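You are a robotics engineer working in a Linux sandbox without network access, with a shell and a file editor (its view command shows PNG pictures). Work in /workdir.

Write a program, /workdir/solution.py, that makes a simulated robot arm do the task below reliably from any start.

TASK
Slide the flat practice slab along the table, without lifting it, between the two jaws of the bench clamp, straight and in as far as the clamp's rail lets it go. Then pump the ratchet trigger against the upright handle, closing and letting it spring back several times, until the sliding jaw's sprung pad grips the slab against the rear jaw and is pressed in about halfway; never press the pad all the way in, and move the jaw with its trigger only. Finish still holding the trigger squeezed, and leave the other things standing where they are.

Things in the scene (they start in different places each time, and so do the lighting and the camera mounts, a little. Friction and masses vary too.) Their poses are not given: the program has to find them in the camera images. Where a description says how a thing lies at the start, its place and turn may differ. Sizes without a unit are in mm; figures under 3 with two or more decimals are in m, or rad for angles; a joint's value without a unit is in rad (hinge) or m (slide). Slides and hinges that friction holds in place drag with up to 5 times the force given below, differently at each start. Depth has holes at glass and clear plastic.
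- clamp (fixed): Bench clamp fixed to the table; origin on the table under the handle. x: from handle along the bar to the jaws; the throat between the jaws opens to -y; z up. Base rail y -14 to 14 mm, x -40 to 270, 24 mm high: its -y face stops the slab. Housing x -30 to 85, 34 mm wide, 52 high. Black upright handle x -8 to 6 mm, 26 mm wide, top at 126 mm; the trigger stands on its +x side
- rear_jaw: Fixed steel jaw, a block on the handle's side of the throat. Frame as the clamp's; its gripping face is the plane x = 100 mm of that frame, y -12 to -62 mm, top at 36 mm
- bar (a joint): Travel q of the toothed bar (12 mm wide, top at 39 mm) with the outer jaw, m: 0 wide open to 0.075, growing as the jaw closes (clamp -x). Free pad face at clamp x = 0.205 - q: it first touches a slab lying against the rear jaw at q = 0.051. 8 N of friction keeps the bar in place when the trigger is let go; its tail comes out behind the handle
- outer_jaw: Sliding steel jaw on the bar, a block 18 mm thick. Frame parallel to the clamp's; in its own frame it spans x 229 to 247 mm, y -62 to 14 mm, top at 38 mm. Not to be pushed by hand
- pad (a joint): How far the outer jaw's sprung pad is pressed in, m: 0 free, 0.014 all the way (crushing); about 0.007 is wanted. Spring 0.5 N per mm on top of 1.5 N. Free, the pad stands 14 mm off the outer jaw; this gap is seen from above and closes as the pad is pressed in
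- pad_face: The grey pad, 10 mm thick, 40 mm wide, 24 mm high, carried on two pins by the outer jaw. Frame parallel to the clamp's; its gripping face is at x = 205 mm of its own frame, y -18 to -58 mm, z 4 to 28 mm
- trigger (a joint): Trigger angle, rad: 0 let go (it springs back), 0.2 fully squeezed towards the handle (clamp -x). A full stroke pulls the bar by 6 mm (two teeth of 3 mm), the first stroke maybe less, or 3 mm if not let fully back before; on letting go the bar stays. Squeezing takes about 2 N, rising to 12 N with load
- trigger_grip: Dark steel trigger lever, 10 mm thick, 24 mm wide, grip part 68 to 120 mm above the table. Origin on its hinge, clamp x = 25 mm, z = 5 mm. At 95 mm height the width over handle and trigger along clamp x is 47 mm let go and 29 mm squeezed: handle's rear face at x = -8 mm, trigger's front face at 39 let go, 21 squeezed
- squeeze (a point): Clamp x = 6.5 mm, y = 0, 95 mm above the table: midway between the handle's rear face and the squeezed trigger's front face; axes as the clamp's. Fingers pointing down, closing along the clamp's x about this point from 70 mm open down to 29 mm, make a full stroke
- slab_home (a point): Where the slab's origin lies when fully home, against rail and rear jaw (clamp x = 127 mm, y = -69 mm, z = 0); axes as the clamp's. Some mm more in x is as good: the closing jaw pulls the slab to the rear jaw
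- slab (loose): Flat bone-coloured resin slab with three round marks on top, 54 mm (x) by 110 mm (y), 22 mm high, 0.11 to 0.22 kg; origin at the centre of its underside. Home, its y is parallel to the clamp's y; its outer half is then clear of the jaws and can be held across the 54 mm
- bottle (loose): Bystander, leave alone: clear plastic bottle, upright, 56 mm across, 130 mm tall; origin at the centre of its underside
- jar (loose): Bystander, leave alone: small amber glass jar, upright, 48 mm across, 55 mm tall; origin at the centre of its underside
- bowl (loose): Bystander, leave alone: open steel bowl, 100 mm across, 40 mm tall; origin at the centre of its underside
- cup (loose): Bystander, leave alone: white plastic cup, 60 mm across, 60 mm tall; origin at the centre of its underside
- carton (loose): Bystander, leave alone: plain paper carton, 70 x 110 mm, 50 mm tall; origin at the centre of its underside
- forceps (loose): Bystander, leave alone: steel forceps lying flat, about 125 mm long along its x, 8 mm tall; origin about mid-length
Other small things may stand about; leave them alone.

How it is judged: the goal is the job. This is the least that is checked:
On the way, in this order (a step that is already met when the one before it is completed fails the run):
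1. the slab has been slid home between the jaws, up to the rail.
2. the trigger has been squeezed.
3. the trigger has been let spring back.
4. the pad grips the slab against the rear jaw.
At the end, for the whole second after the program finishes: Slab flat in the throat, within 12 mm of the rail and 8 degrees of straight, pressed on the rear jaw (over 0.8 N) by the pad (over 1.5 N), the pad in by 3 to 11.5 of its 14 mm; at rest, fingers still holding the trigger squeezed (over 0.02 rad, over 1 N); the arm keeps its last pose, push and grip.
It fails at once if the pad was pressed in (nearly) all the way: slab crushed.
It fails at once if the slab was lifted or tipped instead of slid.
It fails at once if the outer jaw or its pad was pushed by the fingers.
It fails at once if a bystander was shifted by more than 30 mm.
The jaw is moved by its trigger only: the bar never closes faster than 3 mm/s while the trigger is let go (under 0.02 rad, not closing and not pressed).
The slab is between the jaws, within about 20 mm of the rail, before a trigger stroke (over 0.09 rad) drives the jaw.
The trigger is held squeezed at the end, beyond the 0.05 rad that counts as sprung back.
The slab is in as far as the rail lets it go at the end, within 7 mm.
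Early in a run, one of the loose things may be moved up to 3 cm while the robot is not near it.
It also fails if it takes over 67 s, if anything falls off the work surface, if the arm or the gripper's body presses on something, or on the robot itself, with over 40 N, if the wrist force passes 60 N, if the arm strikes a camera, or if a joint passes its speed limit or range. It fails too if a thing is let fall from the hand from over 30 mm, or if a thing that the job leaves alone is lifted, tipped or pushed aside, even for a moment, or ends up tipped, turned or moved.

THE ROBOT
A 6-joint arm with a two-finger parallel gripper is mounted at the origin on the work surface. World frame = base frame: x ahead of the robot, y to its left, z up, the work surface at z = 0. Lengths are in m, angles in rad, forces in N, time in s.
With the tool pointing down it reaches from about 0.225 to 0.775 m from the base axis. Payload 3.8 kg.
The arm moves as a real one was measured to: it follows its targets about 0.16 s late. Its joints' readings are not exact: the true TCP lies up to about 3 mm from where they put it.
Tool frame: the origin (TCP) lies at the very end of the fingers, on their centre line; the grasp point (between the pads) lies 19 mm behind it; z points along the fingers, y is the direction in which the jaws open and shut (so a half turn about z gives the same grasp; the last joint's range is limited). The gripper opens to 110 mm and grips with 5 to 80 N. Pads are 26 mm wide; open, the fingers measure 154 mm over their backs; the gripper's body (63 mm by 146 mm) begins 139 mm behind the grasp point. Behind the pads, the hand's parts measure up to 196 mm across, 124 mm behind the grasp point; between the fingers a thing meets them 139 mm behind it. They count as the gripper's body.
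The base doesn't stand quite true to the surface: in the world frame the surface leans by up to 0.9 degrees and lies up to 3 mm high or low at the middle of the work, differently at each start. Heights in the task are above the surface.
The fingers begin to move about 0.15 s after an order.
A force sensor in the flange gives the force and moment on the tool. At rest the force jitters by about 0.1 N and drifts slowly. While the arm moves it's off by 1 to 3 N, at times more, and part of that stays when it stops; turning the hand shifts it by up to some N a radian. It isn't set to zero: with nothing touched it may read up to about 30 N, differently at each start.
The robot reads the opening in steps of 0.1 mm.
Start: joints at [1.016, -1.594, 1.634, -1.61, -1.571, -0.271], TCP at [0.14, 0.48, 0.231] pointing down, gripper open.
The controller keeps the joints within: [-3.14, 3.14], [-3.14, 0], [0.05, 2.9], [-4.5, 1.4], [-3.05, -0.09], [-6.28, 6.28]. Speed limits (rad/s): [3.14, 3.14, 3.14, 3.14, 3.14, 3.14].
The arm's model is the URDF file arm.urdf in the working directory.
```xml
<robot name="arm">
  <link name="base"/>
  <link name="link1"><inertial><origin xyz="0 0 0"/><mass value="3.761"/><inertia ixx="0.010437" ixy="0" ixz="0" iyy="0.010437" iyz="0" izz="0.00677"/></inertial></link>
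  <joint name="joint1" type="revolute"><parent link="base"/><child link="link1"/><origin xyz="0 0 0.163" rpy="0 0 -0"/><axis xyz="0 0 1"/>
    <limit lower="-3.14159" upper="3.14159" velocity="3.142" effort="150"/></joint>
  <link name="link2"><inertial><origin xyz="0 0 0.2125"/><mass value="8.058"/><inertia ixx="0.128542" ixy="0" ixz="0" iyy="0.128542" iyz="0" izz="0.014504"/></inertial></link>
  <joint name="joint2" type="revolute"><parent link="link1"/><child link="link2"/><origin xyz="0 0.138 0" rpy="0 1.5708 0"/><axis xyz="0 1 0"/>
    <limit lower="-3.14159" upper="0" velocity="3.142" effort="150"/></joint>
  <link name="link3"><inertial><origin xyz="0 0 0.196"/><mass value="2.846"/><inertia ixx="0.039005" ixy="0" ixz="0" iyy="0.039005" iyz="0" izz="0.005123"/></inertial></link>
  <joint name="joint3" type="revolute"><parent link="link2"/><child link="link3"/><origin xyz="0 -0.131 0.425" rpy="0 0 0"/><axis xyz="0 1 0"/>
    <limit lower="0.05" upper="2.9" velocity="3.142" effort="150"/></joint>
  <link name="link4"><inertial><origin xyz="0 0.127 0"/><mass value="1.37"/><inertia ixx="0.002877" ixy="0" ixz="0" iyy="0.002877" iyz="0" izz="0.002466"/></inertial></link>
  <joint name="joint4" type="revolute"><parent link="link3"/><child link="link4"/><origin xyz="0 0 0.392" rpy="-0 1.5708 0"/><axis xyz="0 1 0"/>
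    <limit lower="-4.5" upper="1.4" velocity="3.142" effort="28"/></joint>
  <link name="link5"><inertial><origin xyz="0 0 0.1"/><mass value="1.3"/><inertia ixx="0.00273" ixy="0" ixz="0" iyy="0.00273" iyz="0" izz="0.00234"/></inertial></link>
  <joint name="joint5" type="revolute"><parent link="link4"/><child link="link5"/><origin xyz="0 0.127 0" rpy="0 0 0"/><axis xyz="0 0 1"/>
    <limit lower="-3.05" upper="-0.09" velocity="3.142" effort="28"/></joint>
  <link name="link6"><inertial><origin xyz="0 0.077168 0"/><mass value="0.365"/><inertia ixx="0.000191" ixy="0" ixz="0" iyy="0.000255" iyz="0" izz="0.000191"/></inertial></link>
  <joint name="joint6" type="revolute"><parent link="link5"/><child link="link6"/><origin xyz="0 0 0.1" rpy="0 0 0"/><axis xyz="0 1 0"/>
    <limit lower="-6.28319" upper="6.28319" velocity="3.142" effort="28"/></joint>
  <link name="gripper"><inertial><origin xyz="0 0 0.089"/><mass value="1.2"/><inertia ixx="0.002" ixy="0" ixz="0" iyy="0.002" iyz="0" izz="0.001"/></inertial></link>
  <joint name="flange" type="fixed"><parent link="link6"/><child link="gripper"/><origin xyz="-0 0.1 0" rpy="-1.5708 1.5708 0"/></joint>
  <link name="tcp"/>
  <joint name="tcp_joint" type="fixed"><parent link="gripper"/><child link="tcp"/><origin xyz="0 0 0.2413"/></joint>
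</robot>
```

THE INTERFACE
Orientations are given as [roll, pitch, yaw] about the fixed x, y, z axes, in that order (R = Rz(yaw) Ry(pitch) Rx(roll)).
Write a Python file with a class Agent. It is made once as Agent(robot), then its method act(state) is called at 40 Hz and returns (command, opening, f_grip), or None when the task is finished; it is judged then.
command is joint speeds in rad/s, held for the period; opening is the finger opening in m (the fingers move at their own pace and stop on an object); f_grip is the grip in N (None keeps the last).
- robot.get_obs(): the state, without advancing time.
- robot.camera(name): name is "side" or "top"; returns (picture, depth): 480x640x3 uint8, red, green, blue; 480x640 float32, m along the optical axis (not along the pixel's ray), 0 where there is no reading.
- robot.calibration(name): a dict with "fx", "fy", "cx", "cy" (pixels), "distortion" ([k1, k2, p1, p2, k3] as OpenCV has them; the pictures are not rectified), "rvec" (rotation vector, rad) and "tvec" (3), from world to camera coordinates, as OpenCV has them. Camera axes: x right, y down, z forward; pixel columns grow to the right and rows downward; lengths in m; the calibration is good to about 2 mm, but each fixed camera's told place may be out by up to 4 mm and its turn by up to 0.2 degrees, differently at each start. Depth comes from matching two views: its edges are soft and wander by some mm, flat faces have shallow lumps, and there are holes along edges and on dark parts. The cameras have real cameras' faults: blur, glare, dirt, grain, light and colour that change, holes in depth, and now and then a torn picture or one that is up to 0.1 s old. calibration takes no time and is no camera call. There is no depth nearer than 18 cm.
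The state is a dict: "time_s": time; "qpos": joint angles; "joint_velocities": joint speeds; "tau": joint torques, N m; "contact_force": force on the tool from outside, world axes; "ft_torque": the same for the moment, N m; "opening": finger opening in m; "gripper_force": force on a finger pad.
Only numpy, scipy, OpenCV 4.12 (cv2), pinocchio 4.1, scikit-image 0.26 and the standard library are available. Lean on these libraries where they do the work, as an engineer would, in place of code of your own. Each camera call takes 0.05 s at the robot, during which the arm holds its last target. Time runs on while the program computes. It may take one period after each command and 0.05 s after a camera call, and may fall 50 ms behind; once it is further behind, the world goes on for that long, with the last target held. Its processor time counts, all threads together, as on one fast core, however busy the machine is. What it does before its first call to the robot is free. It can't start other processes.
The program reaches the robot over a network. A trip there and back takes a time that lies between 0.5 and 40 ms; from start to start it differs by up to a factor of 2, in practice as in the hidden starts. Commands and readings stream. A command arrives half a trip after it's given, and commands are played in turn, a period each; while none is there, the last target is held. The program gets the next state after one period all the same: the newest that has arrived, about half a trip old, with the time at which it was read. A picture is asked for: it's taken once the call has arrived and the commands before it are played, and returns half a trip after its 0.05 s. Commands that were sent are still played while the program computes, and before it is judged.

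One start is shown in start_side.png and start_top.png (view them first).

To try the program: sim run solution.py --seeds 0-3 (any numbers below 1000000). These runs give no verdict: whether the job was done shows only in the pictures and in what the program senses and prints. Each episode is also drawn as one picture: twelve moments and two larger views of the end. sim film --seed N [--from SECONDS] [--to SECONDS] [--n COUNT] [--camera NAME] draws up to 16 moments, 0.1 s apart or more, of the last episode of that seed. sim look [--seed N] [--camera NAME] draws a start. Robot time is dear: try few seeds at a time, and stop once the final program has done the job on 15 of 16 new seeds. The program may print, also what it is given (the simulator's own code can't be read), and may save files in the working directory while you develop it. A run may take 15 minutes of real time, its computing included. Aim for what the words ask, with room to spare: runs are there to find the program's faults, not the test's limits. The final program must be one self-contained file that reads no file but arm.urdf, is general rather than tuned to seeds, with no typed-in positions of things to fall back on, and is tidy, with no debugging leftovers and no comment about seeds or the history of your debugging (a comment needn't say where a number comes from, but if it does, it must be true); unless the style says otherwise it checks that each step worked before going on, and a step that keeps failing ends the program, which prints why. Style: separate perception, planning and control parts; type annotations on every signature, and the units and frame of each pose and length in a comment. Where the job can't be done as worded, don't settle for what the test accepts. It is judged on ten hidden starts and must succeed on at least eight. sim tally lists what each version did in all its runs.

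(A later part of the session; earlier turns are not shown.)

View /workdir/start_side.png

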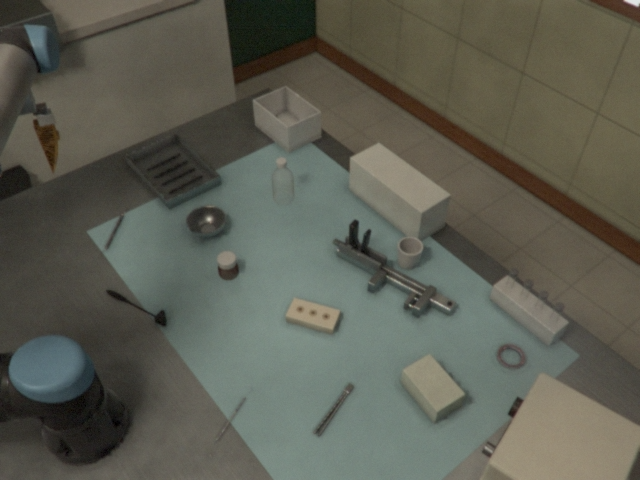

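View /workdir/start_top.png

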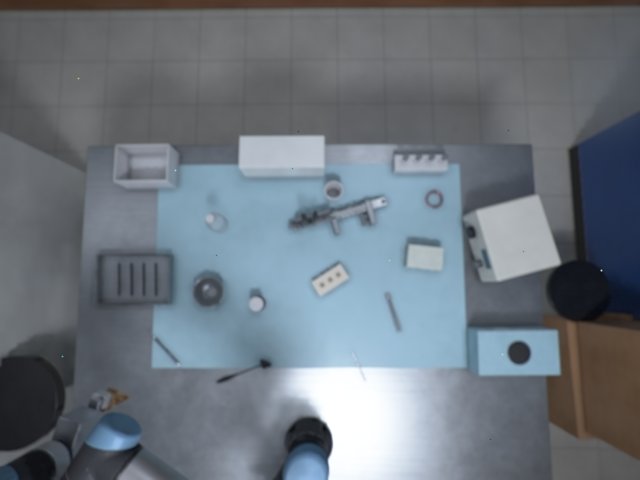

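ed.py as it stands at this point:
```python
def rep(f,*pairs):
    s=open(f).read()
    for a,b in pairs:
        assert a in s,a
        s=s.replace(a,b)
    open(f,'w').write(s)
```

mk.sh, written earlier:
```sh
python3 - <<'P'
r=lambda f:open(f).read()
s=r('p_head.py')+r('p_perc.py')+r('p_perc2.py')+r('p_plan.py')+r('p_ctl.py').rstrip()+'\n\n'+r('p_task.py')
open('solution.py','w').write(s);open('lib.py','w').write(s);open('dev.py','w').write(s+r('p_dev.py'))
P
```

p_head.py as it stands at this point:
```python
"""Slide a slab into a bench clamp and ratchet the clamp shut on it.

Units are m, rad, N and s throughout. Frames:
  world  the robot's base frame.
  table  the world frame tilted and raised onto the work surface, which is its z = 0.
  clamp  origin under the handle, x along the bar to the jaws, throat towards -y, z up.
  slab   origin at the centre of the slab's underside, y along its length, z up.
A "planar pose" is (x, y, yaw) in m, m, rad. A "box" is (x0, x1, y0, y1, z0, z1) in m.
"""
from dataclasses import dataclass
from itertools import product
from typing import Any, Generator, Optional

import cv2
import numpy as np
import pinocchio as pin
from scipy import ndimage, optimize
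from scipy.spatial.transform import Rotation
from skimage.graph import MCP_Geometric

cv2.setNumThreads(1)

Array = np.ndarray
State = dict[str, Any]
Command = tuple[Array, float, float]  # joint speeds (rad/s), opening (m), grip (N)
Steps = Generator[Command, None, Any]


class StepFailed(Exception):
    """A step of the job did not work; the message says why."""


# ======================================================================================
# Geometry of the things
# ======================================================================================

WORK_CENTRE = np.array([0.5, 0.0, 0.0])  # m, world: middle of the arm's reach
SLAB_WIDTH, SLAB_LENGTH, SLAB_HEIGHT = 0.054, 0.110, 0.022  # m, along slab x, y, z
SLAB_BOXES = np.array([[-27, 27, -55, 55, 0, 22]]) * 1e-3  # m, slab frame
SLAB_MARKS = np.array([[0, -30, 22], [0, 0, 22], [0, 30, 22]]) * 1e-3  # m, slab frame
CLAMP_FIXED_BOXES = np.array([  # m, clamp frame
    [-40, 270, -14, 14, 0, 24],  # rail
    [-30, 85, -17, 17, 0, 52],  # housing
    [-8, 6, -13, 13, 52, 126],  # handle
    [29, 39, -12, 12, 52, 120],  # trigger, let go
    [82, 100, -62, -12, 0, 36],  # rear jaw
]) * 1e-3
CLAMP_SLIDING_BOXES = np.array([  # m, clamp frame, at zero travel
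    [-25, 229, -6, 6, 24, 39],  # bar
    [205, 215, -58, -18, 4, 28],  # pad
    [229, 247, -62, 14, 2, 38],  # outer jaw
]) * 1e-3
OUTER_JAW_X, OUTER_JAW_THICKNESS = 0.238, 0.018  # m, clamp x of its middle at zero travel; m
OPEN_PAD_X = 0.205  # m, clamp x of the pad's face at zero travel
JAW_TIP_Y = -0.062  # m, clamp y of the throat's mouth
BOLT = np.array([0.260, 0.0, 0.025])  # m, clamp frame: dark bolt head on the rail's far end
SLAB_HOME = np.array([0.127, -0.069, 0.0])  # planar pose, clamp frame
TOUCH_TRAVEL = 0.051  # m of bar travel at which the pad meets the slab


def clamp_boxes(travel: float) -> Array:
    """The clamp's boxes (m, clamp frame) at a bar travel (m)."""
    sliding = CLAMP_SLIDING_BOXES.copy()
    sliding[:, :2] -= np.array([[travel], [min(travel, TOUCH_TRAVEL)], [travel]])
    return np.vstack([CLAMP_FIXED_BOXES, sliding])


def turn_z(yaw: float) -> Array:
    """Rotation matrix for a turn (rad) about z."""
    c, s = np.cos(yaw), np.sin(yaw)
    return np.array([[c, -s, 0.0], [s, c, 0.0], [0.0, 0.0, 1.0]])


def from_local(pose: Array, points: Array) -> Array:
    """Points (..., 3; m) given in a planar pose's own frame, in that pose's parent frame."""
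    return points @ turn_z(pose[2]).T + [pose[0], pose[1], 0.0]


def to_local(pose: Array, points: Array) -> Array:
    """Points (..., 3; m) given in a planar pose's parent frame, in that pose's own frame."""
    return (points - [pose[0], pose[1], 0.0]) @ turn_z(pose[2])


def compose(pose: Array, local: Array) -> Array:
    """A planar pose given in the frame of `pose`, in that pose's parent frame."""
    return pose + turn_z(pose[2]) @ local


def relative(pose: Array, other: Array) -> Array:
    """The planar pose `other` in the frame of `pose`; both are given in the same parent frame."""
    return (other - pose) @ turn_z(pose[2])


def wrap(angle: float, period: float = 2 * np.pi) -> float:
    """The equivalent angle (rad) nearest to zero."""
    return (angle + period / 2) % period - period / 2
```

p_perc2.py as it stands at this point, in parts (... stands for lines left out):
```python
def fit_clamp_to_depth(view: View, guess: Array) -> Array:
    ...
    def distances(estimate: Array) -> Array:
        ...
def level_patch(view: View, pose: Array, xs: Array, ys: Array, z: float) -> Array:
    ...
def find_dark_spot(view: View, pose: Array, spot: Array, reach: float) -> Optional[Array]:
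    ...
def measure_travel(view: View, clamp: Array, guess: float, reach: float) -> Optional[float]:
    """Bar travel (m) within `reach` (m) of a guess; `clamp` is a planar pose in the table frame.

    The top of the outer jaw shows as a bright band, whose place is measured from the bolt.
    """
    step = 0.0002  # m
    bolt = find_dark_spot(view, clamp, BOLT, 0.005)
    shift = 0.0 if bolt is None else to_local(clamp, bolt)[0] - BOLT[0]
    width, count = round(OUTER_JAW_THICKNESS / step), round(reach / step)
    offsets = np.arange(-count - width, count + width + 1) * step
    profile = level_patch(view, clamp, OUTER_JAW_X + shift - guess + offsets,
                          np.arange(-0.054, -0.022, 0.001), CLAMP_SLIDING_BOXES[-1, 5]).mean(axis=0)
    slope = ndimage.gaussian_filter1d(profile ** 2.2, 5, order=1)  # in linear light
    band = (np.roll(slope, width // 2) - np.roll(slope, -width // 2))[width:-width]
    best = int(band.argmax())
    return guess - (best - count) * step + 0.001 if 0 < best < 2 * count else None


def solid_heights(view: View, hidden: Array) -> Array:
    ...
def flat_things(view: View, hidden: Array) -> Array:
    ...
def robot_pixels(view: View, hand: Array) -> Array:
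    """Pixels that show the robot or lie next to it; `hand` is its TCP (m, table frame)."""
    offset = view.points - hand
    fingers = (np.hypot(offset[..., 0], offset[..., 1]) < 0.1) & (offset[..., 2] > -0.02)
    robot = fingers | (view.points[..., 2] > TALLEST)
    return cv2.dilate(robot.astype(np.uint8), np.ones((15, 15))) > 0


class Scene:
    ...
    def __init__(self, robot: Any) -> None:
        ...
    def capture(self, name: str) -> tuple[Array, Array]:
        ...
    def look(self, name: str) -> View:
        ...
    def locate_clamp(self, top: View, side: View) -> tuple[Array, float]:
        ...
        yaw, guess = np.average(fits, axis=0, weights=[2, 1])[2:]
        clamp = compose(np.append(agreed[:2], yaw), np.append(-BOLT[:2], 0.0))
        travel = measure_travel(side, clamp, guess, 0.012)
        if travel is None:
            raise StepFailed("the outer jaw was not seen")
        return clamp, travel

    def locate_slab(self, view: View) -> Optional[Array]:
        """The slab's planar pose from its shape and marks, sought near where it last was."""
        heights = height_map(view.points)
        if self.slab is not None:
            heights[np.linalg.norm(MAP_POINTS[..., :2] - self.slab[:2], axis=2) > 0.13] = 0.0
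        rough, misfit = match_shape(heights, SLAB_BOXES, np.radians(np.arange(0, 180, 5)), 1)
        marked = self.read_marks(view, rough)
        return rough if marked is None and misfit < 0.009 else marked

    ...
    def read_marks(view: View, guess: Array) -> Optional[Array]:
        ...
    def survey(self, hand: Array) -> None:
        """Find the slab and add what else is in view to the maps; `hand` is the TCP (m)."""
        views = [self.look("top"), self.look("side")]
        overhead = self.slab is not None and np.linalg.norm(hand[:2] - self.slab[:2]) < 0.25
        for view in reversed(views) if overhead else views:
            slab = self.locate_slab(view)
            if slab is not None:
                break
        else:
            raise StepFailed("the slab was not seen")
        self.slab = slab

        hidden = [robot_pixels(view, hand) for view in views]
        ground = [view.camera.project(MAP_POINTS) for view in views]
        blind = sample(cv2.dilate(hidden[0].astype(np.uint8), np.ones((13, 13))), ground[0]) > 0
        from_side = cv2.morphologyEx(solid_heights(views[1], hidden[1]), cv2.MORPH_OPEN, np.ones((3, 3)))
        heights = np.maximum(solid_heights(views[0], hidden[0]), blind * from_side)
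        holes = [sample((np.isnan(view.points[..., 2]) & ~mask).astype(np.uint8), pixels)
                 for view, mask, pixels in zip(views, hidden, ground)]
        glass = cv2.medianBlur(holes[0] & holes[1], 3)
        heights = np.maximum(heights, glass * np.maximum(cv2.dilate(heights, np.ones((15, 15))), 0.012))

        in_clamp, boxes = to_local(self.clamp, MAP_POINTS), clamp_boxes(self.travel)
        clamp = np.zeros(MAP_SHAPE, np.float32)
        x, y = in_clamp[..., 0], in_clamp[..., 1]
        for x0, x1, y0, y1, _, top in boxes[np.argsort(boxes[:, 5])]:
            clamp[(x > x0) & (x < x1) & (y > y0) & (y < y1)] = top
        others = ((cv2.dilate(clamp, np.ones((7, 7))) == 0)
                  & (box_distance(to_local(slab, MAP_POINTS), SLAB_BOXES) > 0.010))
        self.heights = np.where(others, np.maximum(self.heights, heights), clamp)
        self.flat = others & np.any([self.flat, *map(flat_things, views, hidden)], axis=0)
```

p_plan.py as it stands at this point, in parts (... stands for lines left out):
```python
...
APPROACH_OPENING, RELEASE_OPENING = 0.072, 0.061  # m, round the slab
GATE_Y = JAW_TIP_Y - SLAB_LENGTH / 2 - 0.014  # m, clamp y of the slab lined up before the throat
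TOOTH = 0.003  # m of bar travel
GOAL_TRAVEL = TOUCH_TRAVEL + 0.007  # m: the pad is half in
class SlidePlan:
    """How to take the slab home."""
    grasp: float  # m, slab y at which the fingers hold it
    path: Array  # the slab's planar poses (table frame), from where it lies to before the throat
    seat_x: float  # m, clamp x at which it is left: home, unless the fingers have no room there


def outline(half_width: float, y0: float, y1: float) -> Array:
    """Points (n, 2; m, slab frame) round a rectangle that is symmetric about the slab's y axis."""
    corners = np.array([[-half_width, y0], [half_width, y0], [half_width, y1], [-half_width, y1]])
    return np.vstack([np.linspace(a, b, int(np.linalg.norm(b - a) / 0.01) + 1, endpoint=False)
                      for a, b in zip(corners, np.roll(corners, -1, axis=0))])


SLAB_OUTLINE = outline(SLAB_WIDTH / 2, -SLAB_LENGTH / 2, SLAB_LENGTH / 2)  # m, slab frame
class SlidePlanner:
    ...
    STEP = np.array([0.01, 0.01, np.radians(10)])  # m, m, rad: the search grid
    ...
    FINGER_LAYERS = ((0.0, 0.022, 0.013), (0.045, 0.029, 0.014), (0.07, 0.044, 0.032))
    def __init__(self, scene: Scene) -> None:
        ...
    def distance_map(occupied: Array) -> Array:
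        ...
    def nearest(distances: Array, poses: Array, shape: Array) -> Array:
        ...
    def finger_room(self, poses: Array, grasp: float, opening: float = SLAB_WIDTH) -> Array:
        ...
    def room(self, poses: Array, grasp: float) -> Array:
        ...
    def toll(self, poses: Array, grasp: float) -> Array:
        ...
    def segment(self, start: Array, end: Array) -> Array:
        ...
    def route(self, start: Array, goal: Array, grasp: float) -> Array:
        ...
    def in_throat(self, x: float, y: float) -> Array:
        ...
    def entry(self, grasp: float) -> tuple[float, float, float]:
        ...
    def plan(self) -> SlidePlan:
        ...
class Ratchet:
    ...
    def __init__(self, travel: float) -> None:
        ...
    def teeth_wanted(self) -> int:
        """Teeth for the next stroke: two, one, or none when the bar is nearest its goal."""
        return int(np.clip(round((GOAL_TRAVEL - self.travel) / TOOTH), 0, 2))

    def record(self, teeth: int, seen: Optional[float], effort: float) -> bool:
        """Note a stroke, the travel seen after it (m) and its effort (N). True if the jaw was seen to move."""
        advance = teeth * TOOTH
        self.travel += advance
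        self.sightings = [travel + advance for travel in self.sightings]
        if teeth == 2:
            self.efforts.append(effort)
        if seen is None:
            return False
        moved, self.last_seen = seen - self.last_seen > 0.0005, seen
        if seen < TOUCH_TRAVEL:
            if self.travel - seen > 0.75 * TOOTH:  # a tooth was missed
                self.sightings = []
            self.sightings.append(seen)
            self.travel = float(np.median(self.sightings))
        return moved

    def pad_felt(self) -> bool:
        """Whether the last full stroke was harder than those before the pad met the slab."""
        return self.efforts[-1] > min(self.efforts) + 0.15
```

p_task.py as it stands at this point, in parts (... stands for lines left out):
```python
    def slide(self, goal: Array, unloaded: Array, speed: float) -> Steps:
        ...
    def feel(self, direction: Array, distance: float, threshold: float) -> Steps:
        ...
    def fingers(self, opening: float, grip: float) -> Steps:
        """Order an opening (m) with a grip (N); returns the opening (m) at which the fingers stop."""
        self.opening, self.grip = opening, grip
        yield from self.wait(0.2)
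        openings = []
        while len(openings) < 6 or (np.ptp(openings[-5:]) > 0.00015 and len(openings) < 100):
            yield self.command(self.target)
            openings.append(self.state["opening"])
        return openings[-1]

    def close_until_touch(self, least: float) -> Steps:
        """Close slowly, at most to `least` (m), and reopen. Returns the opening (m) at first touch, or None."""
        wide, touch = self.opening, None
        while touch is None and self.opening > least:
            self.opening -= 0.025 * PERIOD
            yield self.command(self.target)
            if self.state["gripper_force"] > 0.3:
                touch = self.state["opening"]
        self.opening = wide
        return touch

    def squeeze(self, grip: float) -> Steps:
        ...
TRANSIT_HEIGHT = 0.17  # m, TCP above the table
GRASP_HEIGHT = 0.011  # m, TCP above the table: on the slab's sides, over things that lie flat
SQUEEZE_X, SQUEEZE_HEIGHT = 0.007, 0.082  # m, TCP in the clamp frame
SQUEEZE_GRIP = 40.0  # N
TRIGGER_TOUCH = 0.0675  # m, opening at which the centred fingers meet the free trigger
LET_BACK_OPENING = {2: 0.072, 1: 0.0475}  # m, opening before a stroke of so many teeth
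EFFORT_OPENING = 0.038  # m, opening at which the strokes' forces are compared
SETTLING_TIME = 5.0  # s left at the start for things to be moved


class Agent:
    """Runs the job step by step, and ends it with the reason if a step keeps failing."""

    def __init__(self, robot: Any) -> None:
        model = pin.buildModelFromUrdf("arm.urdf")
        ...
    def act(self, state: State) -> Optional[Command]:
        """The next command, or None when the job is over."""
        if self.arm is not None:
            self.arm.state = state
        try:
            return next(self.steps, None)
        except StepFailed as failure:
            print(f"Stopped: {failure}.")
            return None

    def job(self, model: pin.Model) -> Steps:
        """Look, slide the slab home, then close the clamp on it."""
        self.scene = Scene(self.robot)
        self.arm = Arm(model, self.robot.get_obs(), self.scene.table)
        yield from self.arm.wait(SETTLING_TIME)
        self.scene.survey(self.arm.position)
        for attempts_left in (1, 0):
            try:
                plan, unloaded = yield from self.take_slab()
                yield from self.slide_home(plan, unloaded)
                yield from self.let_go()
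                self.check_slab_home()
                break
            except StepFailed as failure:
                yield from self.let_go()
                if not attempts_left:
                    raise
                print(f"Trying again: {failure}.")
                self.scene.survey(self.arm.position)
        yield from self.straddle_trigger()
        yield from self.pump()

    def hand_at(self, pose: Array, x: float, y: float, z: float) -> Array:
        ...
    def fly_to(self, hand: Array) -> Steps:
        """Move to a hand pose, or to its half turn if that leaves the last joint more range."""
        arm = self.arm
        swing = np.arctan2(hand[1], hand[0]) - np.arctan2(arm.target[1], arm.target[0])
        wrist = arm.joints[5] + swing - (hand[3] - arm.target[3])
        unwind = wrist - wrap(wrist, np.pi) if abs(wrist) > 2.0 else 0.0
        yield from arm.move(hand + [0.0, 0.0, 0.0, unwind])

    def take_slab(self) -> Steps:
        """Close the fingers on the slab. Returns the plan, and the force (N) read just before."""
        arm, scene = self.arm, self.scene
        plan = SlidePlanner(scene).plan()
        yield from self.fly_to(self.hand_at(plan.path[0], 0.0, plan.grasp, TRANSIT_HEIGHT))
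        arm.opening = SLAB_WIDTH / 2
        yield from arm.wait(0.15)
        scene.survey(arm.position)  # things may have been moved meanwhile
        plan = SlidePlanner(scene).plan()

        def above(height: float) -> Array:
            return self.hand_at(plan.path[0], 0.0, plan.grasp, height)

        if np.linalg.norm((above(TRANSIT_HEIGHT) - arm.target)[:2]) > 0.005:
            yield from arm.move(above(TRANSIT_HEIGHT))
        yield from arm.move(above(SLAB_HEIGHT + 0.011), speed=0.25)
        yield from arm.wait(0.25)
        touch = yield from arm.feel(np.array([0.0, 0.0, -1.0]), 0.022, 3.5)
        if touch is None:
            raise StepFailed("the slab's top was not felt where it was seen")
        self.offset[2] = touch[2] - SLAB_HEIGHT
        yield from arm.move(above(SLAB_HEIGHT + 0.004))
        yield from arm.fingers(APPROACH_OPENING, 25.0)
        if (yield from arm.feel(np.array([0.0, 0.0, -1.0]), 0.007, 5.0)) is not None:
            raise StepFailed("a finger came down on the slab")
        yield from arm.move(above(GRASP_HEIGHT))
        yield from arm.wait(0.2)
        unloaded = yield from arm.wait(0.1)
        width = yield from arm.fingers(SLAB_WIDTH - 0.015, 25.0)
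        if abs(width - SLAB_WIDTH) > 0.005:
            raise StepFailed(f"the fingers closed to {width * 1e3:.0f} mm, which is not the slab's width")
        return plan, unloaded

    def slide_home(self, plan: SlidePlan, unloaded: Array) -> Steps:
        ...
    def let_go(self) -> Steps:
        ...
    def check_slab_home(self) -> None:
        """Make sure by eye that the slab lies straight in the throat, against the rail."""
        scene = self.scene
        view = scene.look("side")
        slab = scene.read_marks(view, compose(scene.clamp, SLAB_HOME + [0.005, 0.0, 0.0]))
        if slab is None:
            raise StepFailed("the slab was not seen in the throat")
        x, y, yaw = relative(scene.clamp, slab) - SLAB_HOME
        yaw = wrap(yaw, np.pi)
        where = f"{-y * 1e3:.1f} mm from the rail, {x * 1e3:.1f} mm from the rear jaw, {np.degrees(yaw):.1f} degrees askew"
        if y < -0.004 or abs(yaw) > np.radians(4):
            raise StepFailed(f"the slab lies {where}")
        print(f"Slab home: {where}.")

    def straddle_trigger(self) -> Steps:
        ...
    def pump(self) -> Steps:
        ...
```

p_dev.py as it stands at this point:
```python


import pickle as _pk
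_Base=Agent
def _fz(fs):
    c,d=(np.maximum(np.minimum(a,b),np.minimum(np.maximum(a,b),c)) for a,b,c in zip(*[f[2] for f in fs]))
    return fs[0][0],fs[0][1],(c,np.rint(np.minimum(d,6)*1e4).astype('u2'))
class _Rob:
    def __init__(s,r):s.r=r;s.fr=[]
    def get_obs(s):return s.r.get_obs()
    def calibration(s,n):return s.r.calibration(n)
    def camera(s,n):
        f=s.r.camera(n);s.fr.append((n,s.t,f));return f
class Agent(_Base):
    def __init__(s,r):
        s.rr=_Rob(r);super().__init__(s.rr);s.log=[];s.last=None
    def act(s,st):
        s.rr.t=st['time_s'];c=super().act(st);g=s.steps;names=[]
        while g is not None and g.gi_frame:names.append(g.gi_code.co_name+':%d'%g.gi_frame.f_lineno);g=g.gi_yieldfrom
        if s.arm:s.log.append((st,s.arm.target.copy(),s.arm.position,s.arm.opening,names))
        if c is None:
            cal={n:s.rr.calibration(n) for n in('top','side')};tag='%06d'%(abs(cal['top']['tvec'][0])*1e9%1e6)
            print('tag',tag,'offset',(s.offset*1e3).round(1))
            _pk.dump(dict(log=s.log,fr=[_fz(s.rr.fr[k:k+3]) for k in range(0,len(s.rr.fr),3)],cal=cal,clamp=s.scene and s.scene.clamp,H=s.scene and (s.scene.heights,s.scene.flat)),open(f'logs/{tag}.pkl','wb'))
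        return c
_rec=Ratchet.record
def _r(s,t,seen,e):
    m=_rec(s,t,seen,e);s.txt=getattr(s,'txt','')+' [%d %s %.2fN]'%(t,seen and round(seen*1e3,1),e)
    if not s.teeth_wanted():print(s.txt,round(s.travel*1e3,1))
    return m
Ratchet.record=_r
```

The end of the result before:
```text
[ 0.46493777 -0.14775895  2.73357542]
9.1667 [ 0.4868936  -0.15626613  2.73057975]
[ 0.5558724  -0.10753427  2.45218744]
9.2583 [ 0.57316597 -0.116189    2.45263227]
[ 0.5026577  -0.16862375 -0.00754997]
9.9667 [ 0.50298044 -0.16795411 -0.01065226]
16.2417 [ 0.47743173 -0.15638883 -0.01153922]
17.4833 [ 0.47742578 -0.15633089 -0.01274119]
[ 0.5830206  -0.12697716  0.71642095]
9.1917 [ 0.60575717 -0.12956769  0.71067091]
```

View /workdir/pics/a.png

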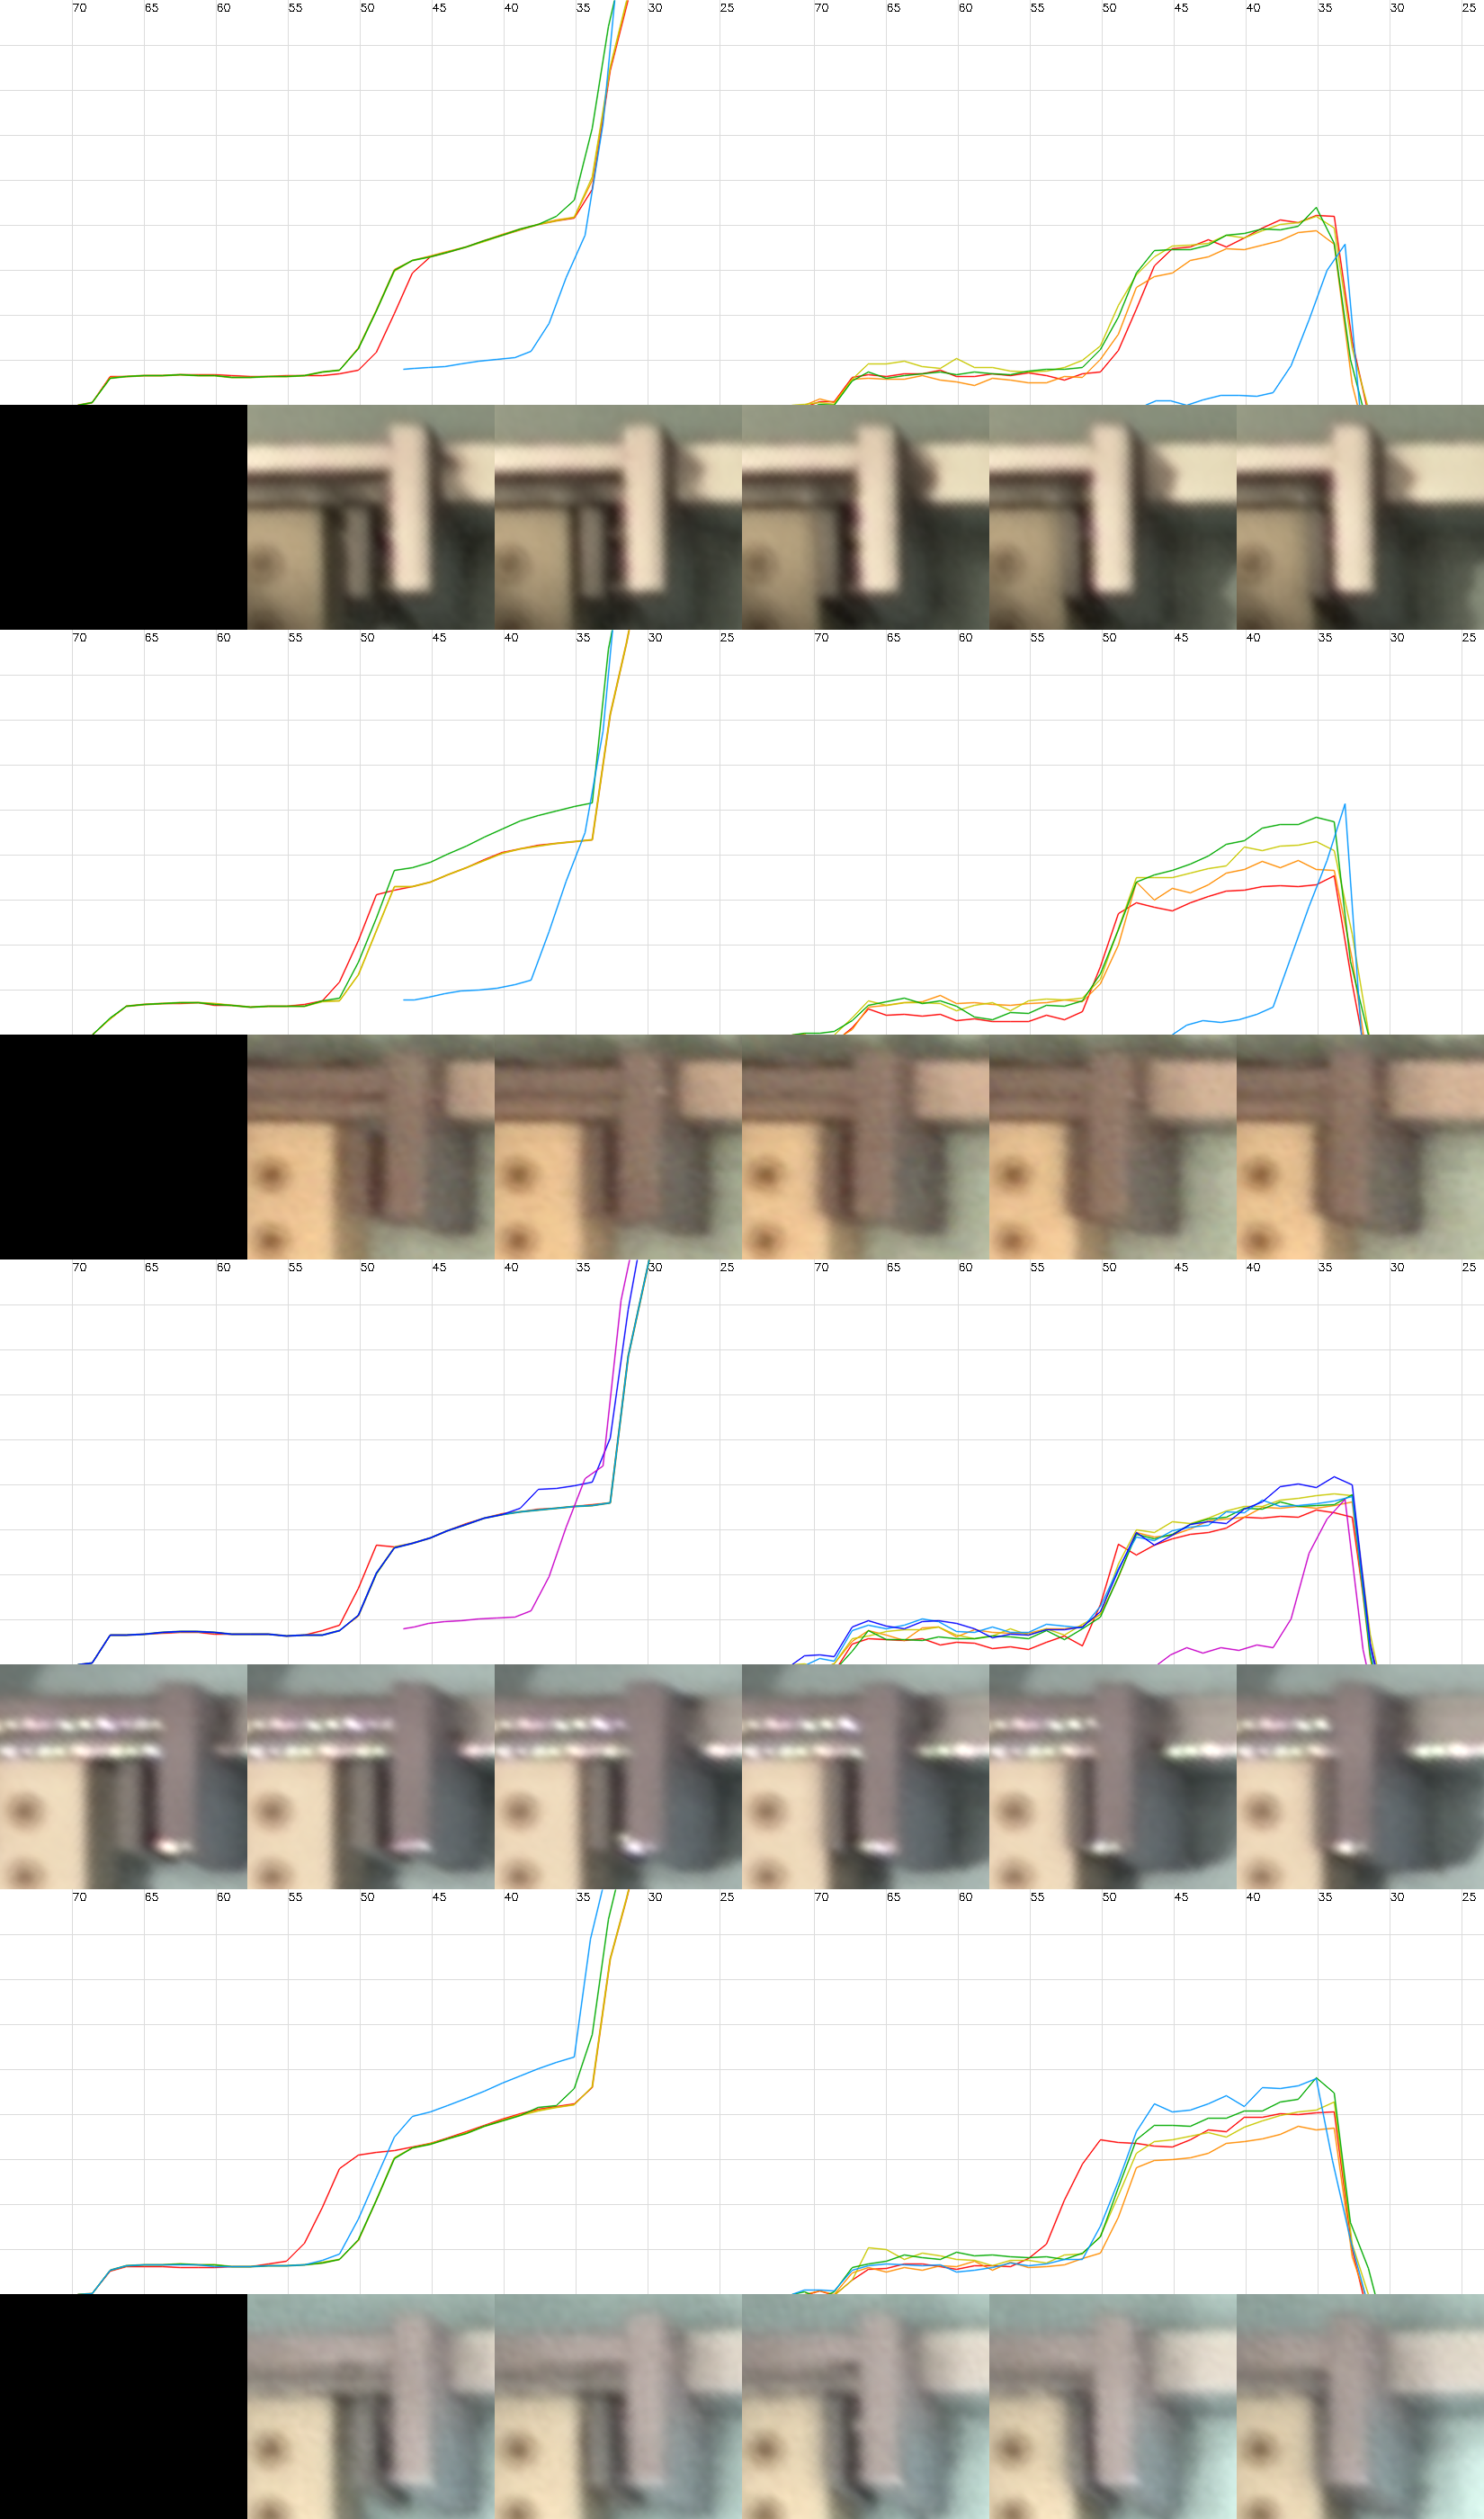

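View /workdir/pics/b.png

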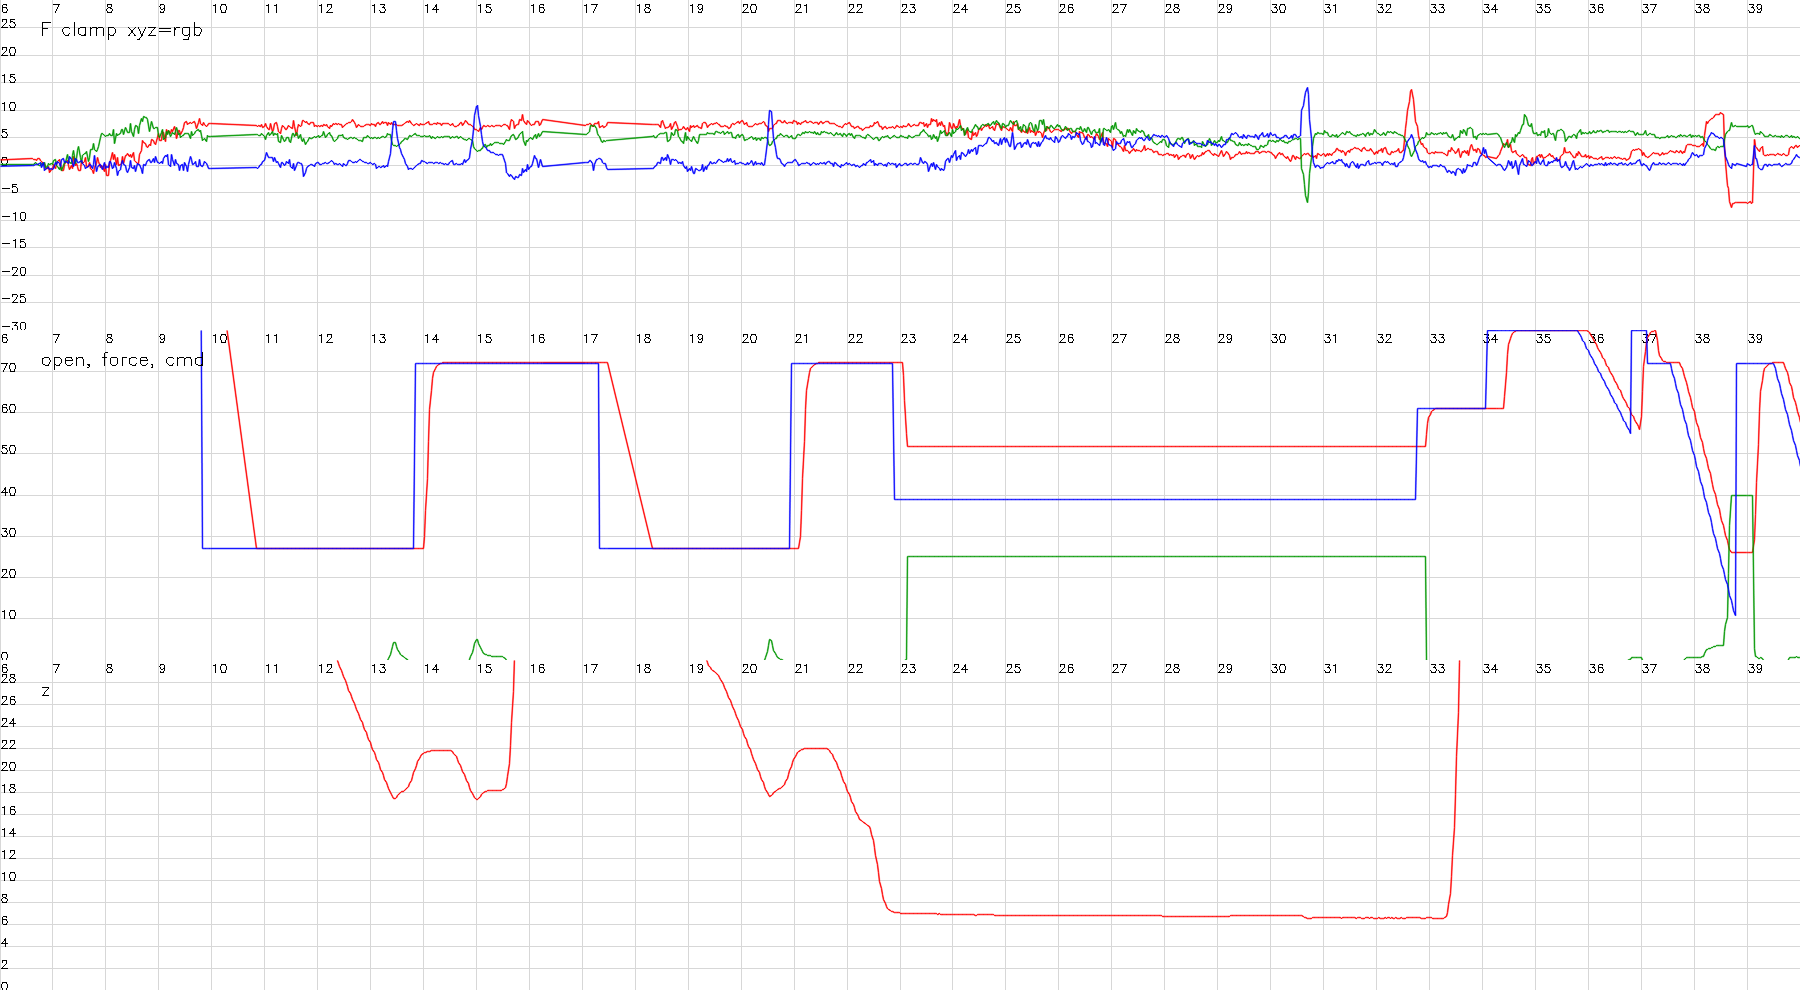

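```bash
cd /workdir; python3 - <<'E'
from ed import rep
rep('p_head.py',("[0.260, 0.0, 0.025]","[0.260, 0.0, 0.027]"))
rep('p_perc2.py',(" + 0.001 if"," if"),
('''    def locate_slab(self, view: View) -> Optional[Array]:
        """The slab's planar pose from its shape and marks, sought near where it last was."""
        heights = height_map(view.points)
''','''    def locate_slab(self, view: View, hidden: Array) -> Optional[Array]:
        """The slab's planar pose from its shape and marks, sought near where it last was."""
        heights = height_map(view.points[~hidden])
'''),
('''        overhead = self.slab is not None and np.linalg.norm(hand[:2] - self.slab[:2]) < 0.25
        for view in reversed(views) if overhead else views:
            slab = self.locate_slab(view)
''','''        hidden = [robot_pixels(view, hand) for view in views]
        for index in (0, 1) if self.slab is None else (1, 0):  # later on the hand hides it from above
            slab = self.locate_slab(views[index], hidden[index])
'''),
('''
        hidden = [robot_pixels(view, hand) for view in views]
        ground''','''        self.map_obstacles(views, hidden)

    def slab_is_still(self) -> bool:
        """False if the slab's marks show that it has moved since the last survey."""
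        now = self.read_marks(self.look("side"), self.slab)
        return now is not None and np.linalg.norm(now[:2] - self.slab[:2]) < 0.002

    def map_obstacles(self, views: list[View], hidden: list[Array]) -> None:
        """Add what the top and side views show, outside their `hidden` pixels, to the maps."""
        ground'''),
('"""False if the slab\'s marks show that it has moved since the last survey."""','"""Whether the slab\'s marks still show where the last survey put them."""'),
("to_local(slab, MAP_POINTS)","to_local(self.slab, MAP_POINTS)"),
("(offset[..., 2] > -0.02)","(offset[..., 2] > -0.012)"))
rep('p_plan.py',('''        """Teeth for the next stroke: two, one, or none when the bar is nearest its goal."""
        return int(np.clip(round((GOAL_TRAVEL - self.travel) / TOOTH), 0, 2))
''','''        """Teeth for the next stroke, none at the goal. An odd tooth is taken before the last stroke."""
        left = round(GOAL_TRAVEL / TOOTH) - round(self.travel / TOOTH)
        return 1 if left == 3 else int(np.clip(left, 0, 2))
'''),
("if seen < TOUCH_TRAVEL:","if seen < TOUCH_TRAVEL + TOOTH / 2 and self.travel < TOUCH_TRAVEL + 2.5 * TOOTH:"),
("min(self.efforts) + 0.15","min(self.efforts) + 0.45"),
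("was harder than those before the pad met the slab","was harder than the free ones by what the pad's spring adds"),
("def outline(",'''def lookout(scene: Scene) -> Array:
    """A TCP place (m, table frame) close over the slab that leaves it in the side camera's view."""
    away = scene.slab[:2] - scene.cameras["side"].origin[:2]
    place = scene.slab[:2] + 0.045 * away / np.linalg.norm(away)
    below = scene.heights[np.linalg.norm(MAP_POINTS[..., :2] - place, axis=2) < 0.075]
    return np.append(place, max(0.075, below.max() + 0.02))


def outline('''))
rep('p_plan.py',(" and self.travel < TOUCH_TRAVEL + 2.5 * TOOTH",""))
s=open('p_task.py').read()
a=s.index("        self.opening, self.grip = opening, grip");b=s.index("    def close_until")
s=s[:a]+'''        self.opening, self.grip = opening, grip
        gripping = 0
        for tick in range(80):
            yield self.command(self.target)
            gripping = gripping + 1 if self.state["gripper_force"] > 0.8 * grip else 0
            short = self.state["opening"] - opening
            if (abs(short) < 0.0005 and tick > 10) or (short > 0 and gripping > 5):
                break
        return self.state["opening"]

'''+s[b:]
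a=s.index("    def take_slab");b=s.index("        yield from arm.wait(0.25)\n        touch")
s=s[:a]+'''    def approach_slab(self) -> Steps:
        """Come close to the slab, which may be moved until then, and return a plan once it lies still."""
        arm, scene = self.arm, self.scene
        x, y, z = lookout(scene)
        place = np.array([x, y, scene.slab[2]])
        arm.opening = SLAB_WIDTH / 2
        yield from self.fly_to(self.hand_at(place, 0.0, 0.0, TRANSIT_HEIGHT))
        yield from arm.move(self.hand_at(place, 0.0, 0.0, z), speed=0.25)
        for _ in range(3):
            yield from arm.wait(0.8)
            scene.survey(arm.position)
            plan = SlidePlanner(scene).plan()
            if scene.slab_is_still():
                break
        return plan

    def take_slab(self, plan: SlidePlan) -> Steps:
        """Feel for the slab's top, then close the fingers on it. Returns the force (N) read just before."""
        arm = self.arm

        def above(height: float) -> Array:
            return self.hand_at(plan.path[0], 0.0, plan.grasp, height)

        yield from arm.move(above(arm.target[2]), speed=0.2)
        yield from arm.move(above(SLAB_HEIGHT + 0.011), speed=0.15)
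'''+s[b:]
a=s.index("    def pump(")
s=s[:a]+'''    def stroke(self, ratchet: Ratchet, teeth: int) -> Steps:
        """Let the trigger back by so many teeth and squeeze it home. True if the jaw was seen to move."""
        arm, scene = self.arm, self.scene
        yield from arm.fingers(LET_BACK_OPENING[teeth], SQUEEZE_GRIP)
        openings, forces = yield from arm.squeeze(SQUEEZE_GRIP)
        if not 0.02 < openings[-1] < 0.032:
            raise StepFailed(f"the squeeze ended at {openings[-1] * 1e3:.0f} mm, not at the trigger's stop")
        seen = measure_travel(scene.look("side"), scene.clamp, ratchet.travel + teeth * TOOTH / 2, 0.008)
        return ratchet.record(teeth, seen, float(np.interp(EFFORT_OPENING, openings[::-1], forces[::-1])))

    def pump(self) -> Steps:
        """Work the trigger until the pad is about half in, and keep the last stroke squeezed."""
        ratchet, misses = Ratchet(self.scene.travel), 0
        while teeth := ratchet.teeth_wanted():
            misses = 0 if (yield from self.stroke(ratchet, teeth)) else misses + 1
            if misses == 3:
                raise StepFailed("the jaw does not follow the trigger")
        if not ratchet.pad_felt():
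            print("The pad's spring was hardly felt: taking one more tooth.")
            yield from self.stroke(ratchet, 1)
        print(f"Clamped: by count the pad is {(ratchet.travel - TOUCH_TRAVEL) * 1e3:.1f} mm in.")
'''
open('p_task.py','w').write(s)
rep('p_task.py',("SETTLING_TIME = 5.0  # s left at the start for things to be moved\n",""),("        yield from self.arm.wait(SETTLING_TIME)\n",""),
("                plan, unloaded = yield from self.take_slab()\n","                plan = yield from self.approach_slab()\n                unloaded = yield from self.take_slab(plan)\n"),
("""{failure}.")
                self.scene.survey(self.arm.position)
""","""{failure}.")
"""),
('''            raise StepFailed("the slab was not seen in the throat")
''','''            print("Slab home by touch; its marks could not be read.")
            return
'''),("y < -0.004","y < -0.005"))
rep('p_dev.py',("            print('tag',tag,'offset',(s.offset*1e3).round(1))\n","""            sl=[k for k,l in enumerate(s.log) if l[4] and l[4][-1].startswith('slide:')]
            fz=np.array([s.log[k][0]['contact_force'][2] for k in sl[40:]] or [0])-(s.log[sl[0]-22][0]['contact_force'][2] if sl else 0)
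            print('tag',tag,'offset',(s.offset*1e3).round(1),'press',np.percentile(fz,[2,50,98]).round(1),'end',st['opening'],round(st['gripper_force']))
"""))
open('p_dev.py','a').write('''_pl=SlidePlanner.plan
def _p(s):
    P=_pl(s);sw=np.vstack([s.segment(a,b) for a,b in zip(P.path,P.path[1:])])
    print('plan',s.scene.slab.round(3),P.grasp,round(P.seat_x,4),len(P.path),'room',(s.room(sw,P.grasp).min()*1e3).round(),(s.finger_room(P.path[:1],P.grasp,.072)*1e3).round(),'lane',round(s.entry(P.grasp)[1]*1e3),'q0',round(s.scene.travel*1e3,1));return P
SlidePlanner.plan=_p
''')
E
sh mk.sh; sim run dev.py --seeds 5-5;sim run dev.py --seeds 7-12
```

```text
seed 5: stopped at 11.98 s: the program stopped with an error, or used up its computing time (11.98 s, 1.2 s of it while the program computed)
  peaks (forces smoothed over 0.04 s; joint_speed as a share of its limit): {'wrist_N': 7.71, 'joint_speed': 0.3}
  printed:
    Traceback (most recent call last):
      File "/workdir/dev.py", line 962, in act
        s.rr.t=st['time_s'];c=super().act(st);g=s.steps;names=[]
                              ~~~~~~~~~~~^^^^
      File "/workdir/dev.py", line 784, in act
        return next(self.steps, None)
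      File "/workdir/dev.py", line 798, in job
        yield from self.slide_home(plan, unloaded)
      File "/workdir/dev.py", line 875, in slide_home
        free = yield from arm.slide(hand, unloaded, speed)
               ^^^^^^^^^^^^^^^^^^^^^^^^^^^^^^^^^^^^^^^^^^^
      File "/workdir/dev.py", line 694, in slide
        height += softness * (self.force[2] - unloaded[2] - press) * PERIOD
                                              ~~~~~~~~^^^
    IndexError: tuple index out of range
    plan [ 0.503 -0.167 -0.011] -0.03 0.127 5 room 23.0 [48.] lane 16 q0 18.2
seed 5 drawn, picture: /workdir/pics/film_25_5.png
1 run
seed 7: stopped at 11.72 s: the program stopped with an error, or used up its computing time (11.72 s, 1.26 s of it while the program computed)
  peaks (forces smoothed over 0.04 s; joint_speed as a share of its limit): {'wrist_N': 8.57, 'joint_speed': 0.39}
  printed:
    Traceback (most recent call last):
      File "/workdir/dev.py", line 962, in act
        s.rr.t=st['time_s'];c=super().act(st);g=s.steps;names=[]
                              ~~~~~~~~~~~^^^^
      File "/workdir/dev.py", line 784, in act
        return next(self.steps, None)
      File "/workdir/dev.py", line 798, in job
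        yield from self.slide_home(plan, unloaded)
      File "/workdir/dev.py", line 875, in slide_home
        free = yield from arm.slide(hand, unloaded, speed)
               ^^^^^^^^^^^^^^^^^^^^^^^^^^^^^^^^^^^^^^^^^^^
      File "/workdir/dev.py", line 694, in slide
        height += softness * (self.force[2] - unloaded[2] - press) * PERIOD
                                              ~~~~~~~~^^^
    IndexError: tuple index out of range
    plan [ 0.396 -0.171  0.481] -0.03 0.127 5 room 9.0 [40.] lane 9 q0 32.1
seed 8: stopped at 10.93 s: the program stopped with an error, or used up its computing time (10.93 s, 1.17 s of it while the program computed)
  peaks (forces smoothed over 0.04 s; joint_speed as a share of its limit): {'wrist_N': 8.37, 'joint_speed': 0.33}
  printed:
    Traceback (most recent call last):
      File "/workdir/dev.py", line 962, in act
        s.rr.t=st['time_s'];c=super().act(st);g=s.steps;names=[]
                              ~~~~~~~~~~~^^^^
      File "/workdir/dev.py", line 784, in act
        return next(self.steps, None)
      File "/workdir/dev.py", line 798, in job
        yield from self.slide_home(plan, unloaded)
      File "/workdir/dev.py", line 875, in slide_home
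        free = yield from arm.slide(hand, unloaded, speed)
               ^^^^^^^^^^^^^^^^^^^^^^^^^^^^^^^^^^^^^^^^^^^
      File "/workdir/dev.py", line 694, in slide
        height += softness * (self.force[2] - unloaded[2] - press) * PERIOD
                                              ~~~~~~~~^^^
    IndexError: tuple index out of range
    plan [ 0.47  -0.051  0.744] -0.022 0.14 4 room 6.0 [6.] lane 14 q0 18.3
seed 9: stopped at 10.77 s: the program stopped with an error, or used up its computing time (10.77 s, 1.21 s of it while the program computed)
  peaks (forces smoothed over 0.04 s; joint_speed as a share of its limit): {'wrist_N': 10.26, 'joint_speed': 0.32}
  printed:
    Traceback (most recent call last):
      File "/workdir/dev.py", line 962, in act
        s.rr.t=st['time_s'];c=super().act(st);g=s.steps;names=[]
                              ~~~~~~~~~~~^^^^
      File "/workdir/dev.py", line 784, in act
        return next(self.steps, None)
      File "/workdir/dev.py", line 798, in job
        yield from self.slide_home(plan, unloaded)
      File "/workdir/dev.py", line 875, in slide_home
        free = yield from arm.slide(hand, unloaded, speed)
               ^^^^^^^^^^^^^^^^^^^^^^^^^^^^^^^^^^^^^^^^^^^
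      File "/workdir/dev.py", line 694, in slide
        height += softness * (self.force[2] - unloaded[2] - press) * PERIOD
                                              ~~~~~~~~^^^
    IndexError: tuple index out of range
    plan [0.506 0.04  2.547] -0.038 0.127 3 room 7.0 [11.] lane 7 q0 18.0
seed 10: stopped at 11.04 s: the program stopped with an error, or used up its computing time (11.04 s, 1.12 s of it while the program computed)
  peaks (forces smoothed over 0.04 s; joint_speed as a share of its limit): {'wrist_N': 8.58, 'joint_speed': 0.3}
  printed:
    Traceback (most recent call last):
      File "/workdir/dev.py", line 962, in act
        s.rr.t=st['time_s'];c=super().act(st);g=s.steps;names=[]
                              ~~~~~~~~~~~^^^^
      File "/workdir/dev.py", line 784, in act
        return next(self.steps, None)
      File "/workdir/dev.py", line 798, in job
        yield from self.slide_home(plan, unloaded)
      File "/workdir/dev.py", line 875, in slide_home
        free = yield from arm.slide(hand, unloaded, speed)
               ^^^^^^^^^^^^^^^^^^^^^^^^^^^^^^^^^^^^^^^^^^^
      File "/workdir/dev.py", line 694, in slide
        height += softness * (self.force[2] - unloaded[2] - press) * PERIOD
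                                              ~~~~~~~~^^^
    IndexError: tuple index out of range
    plan [ 0.486 -0.048  0.618] -0.03 0.127 3 room 9.0 [39.] lane 13 q0 25.4
seed 11: stopped at 11.24 s: the program stopped with an error, or used up its computing time (11.24 s, 1.05 s of it while the program computed)
  peaks (forces smoothed over 0.04 s; joint_speed as a share of its limit): {'wrist_N': 8.19, 'joint_speed': 0.35}
  printed:
    Traceback (most recent call last):
      File "/workdir/dev.py", line 962, in act
        s.rr.t=st['time_s'];c=super().act(st);g=s.steps;names=[]
                              ~~~~~~~~~~~^^^^
      File "/workdir/dev.py", line 784, in act
        return next(self.steps, None)
      File "/workdir/dev.py", line 798, in job
        yield from self.slide_home(plan, unloaded)
      File "/workdir/dev.py", line 875, in slide_home
        free = yield from arm.slide(hand, unloaded, speed)
               ^^^^^^^^^^^^^^^^^^^^^^^^^^^^^^^^^^^^^^^^^^^
      File "/workdir/dev.py", line 694, in slide
        height += softness * (self.force[2] - unloaded[2] - press) * PERIOD
                                              ~~~~~~~~^^^
    IndexError: tuple index out of range
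    plan [ 0.521 -0.08   1.374] -0.03 0.127 3 room 9.0 [24.] lane 9 q0 33.6
seed 12: stopped at 11.38 s: the program stopped with an error, or used up its computing time (11.38 s, 1.24 s of it while the program computed)
  peaks (forces smoothed over 0.04 s; joint_speed as a share of its limit): {'wrist_N': 8.51, 'joint_speed': 0.39}
  printed:
    Traceback (most recent call last):
      File "/workdir/dev.py", line 962, in act
        s.rr.t=st['time_s'];c=super().act(st);g=s.steps;names=[]
                              ~~~~~~~~~~~^^^^
      File "/workdir/dev.py", line 784, in act
        return next(self.steps, None)
      File "/workdir/dev.py", line 798, in job
        yield from self.slide_home(plan, unloaded)
      File "/workdir/dev.py", line 875, in slide_home
        free = yield from arm.slide(hand, unloaded, speed)
               ^^^^^^^^^^^^^^^^^^^^^^^^^^^^^^^^^^^^^^^^^^^
      File "/workdir/dev.py", line 694, in slide
        height += softness * (self.force[2] - unloaded[2] - press) * PERIOD
                                              ~~~~~~~~^^^
    IndexError: tuple index out of range
    plan [ 0.495 -0.224  0.757] -0.03 0.127 4 room 18.0 [32.] lane 9 q0 32.9
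seed 7 drawn, picture: /workdir/pics/film_31_7.png
seed 8 drawn, picture: /workdir/pics/film_31_8.png
seed 9 drawn, picture: /workdir/pics/film_31_9.png
seed 10 drawn, picture: /workdir/pics/film_31_10.png
seed 11 drawn, picture: /workdir/pics/film_31_11.png
seed 12 drawn, picture: /workdir/pics/film_31_12.png
6 run
```

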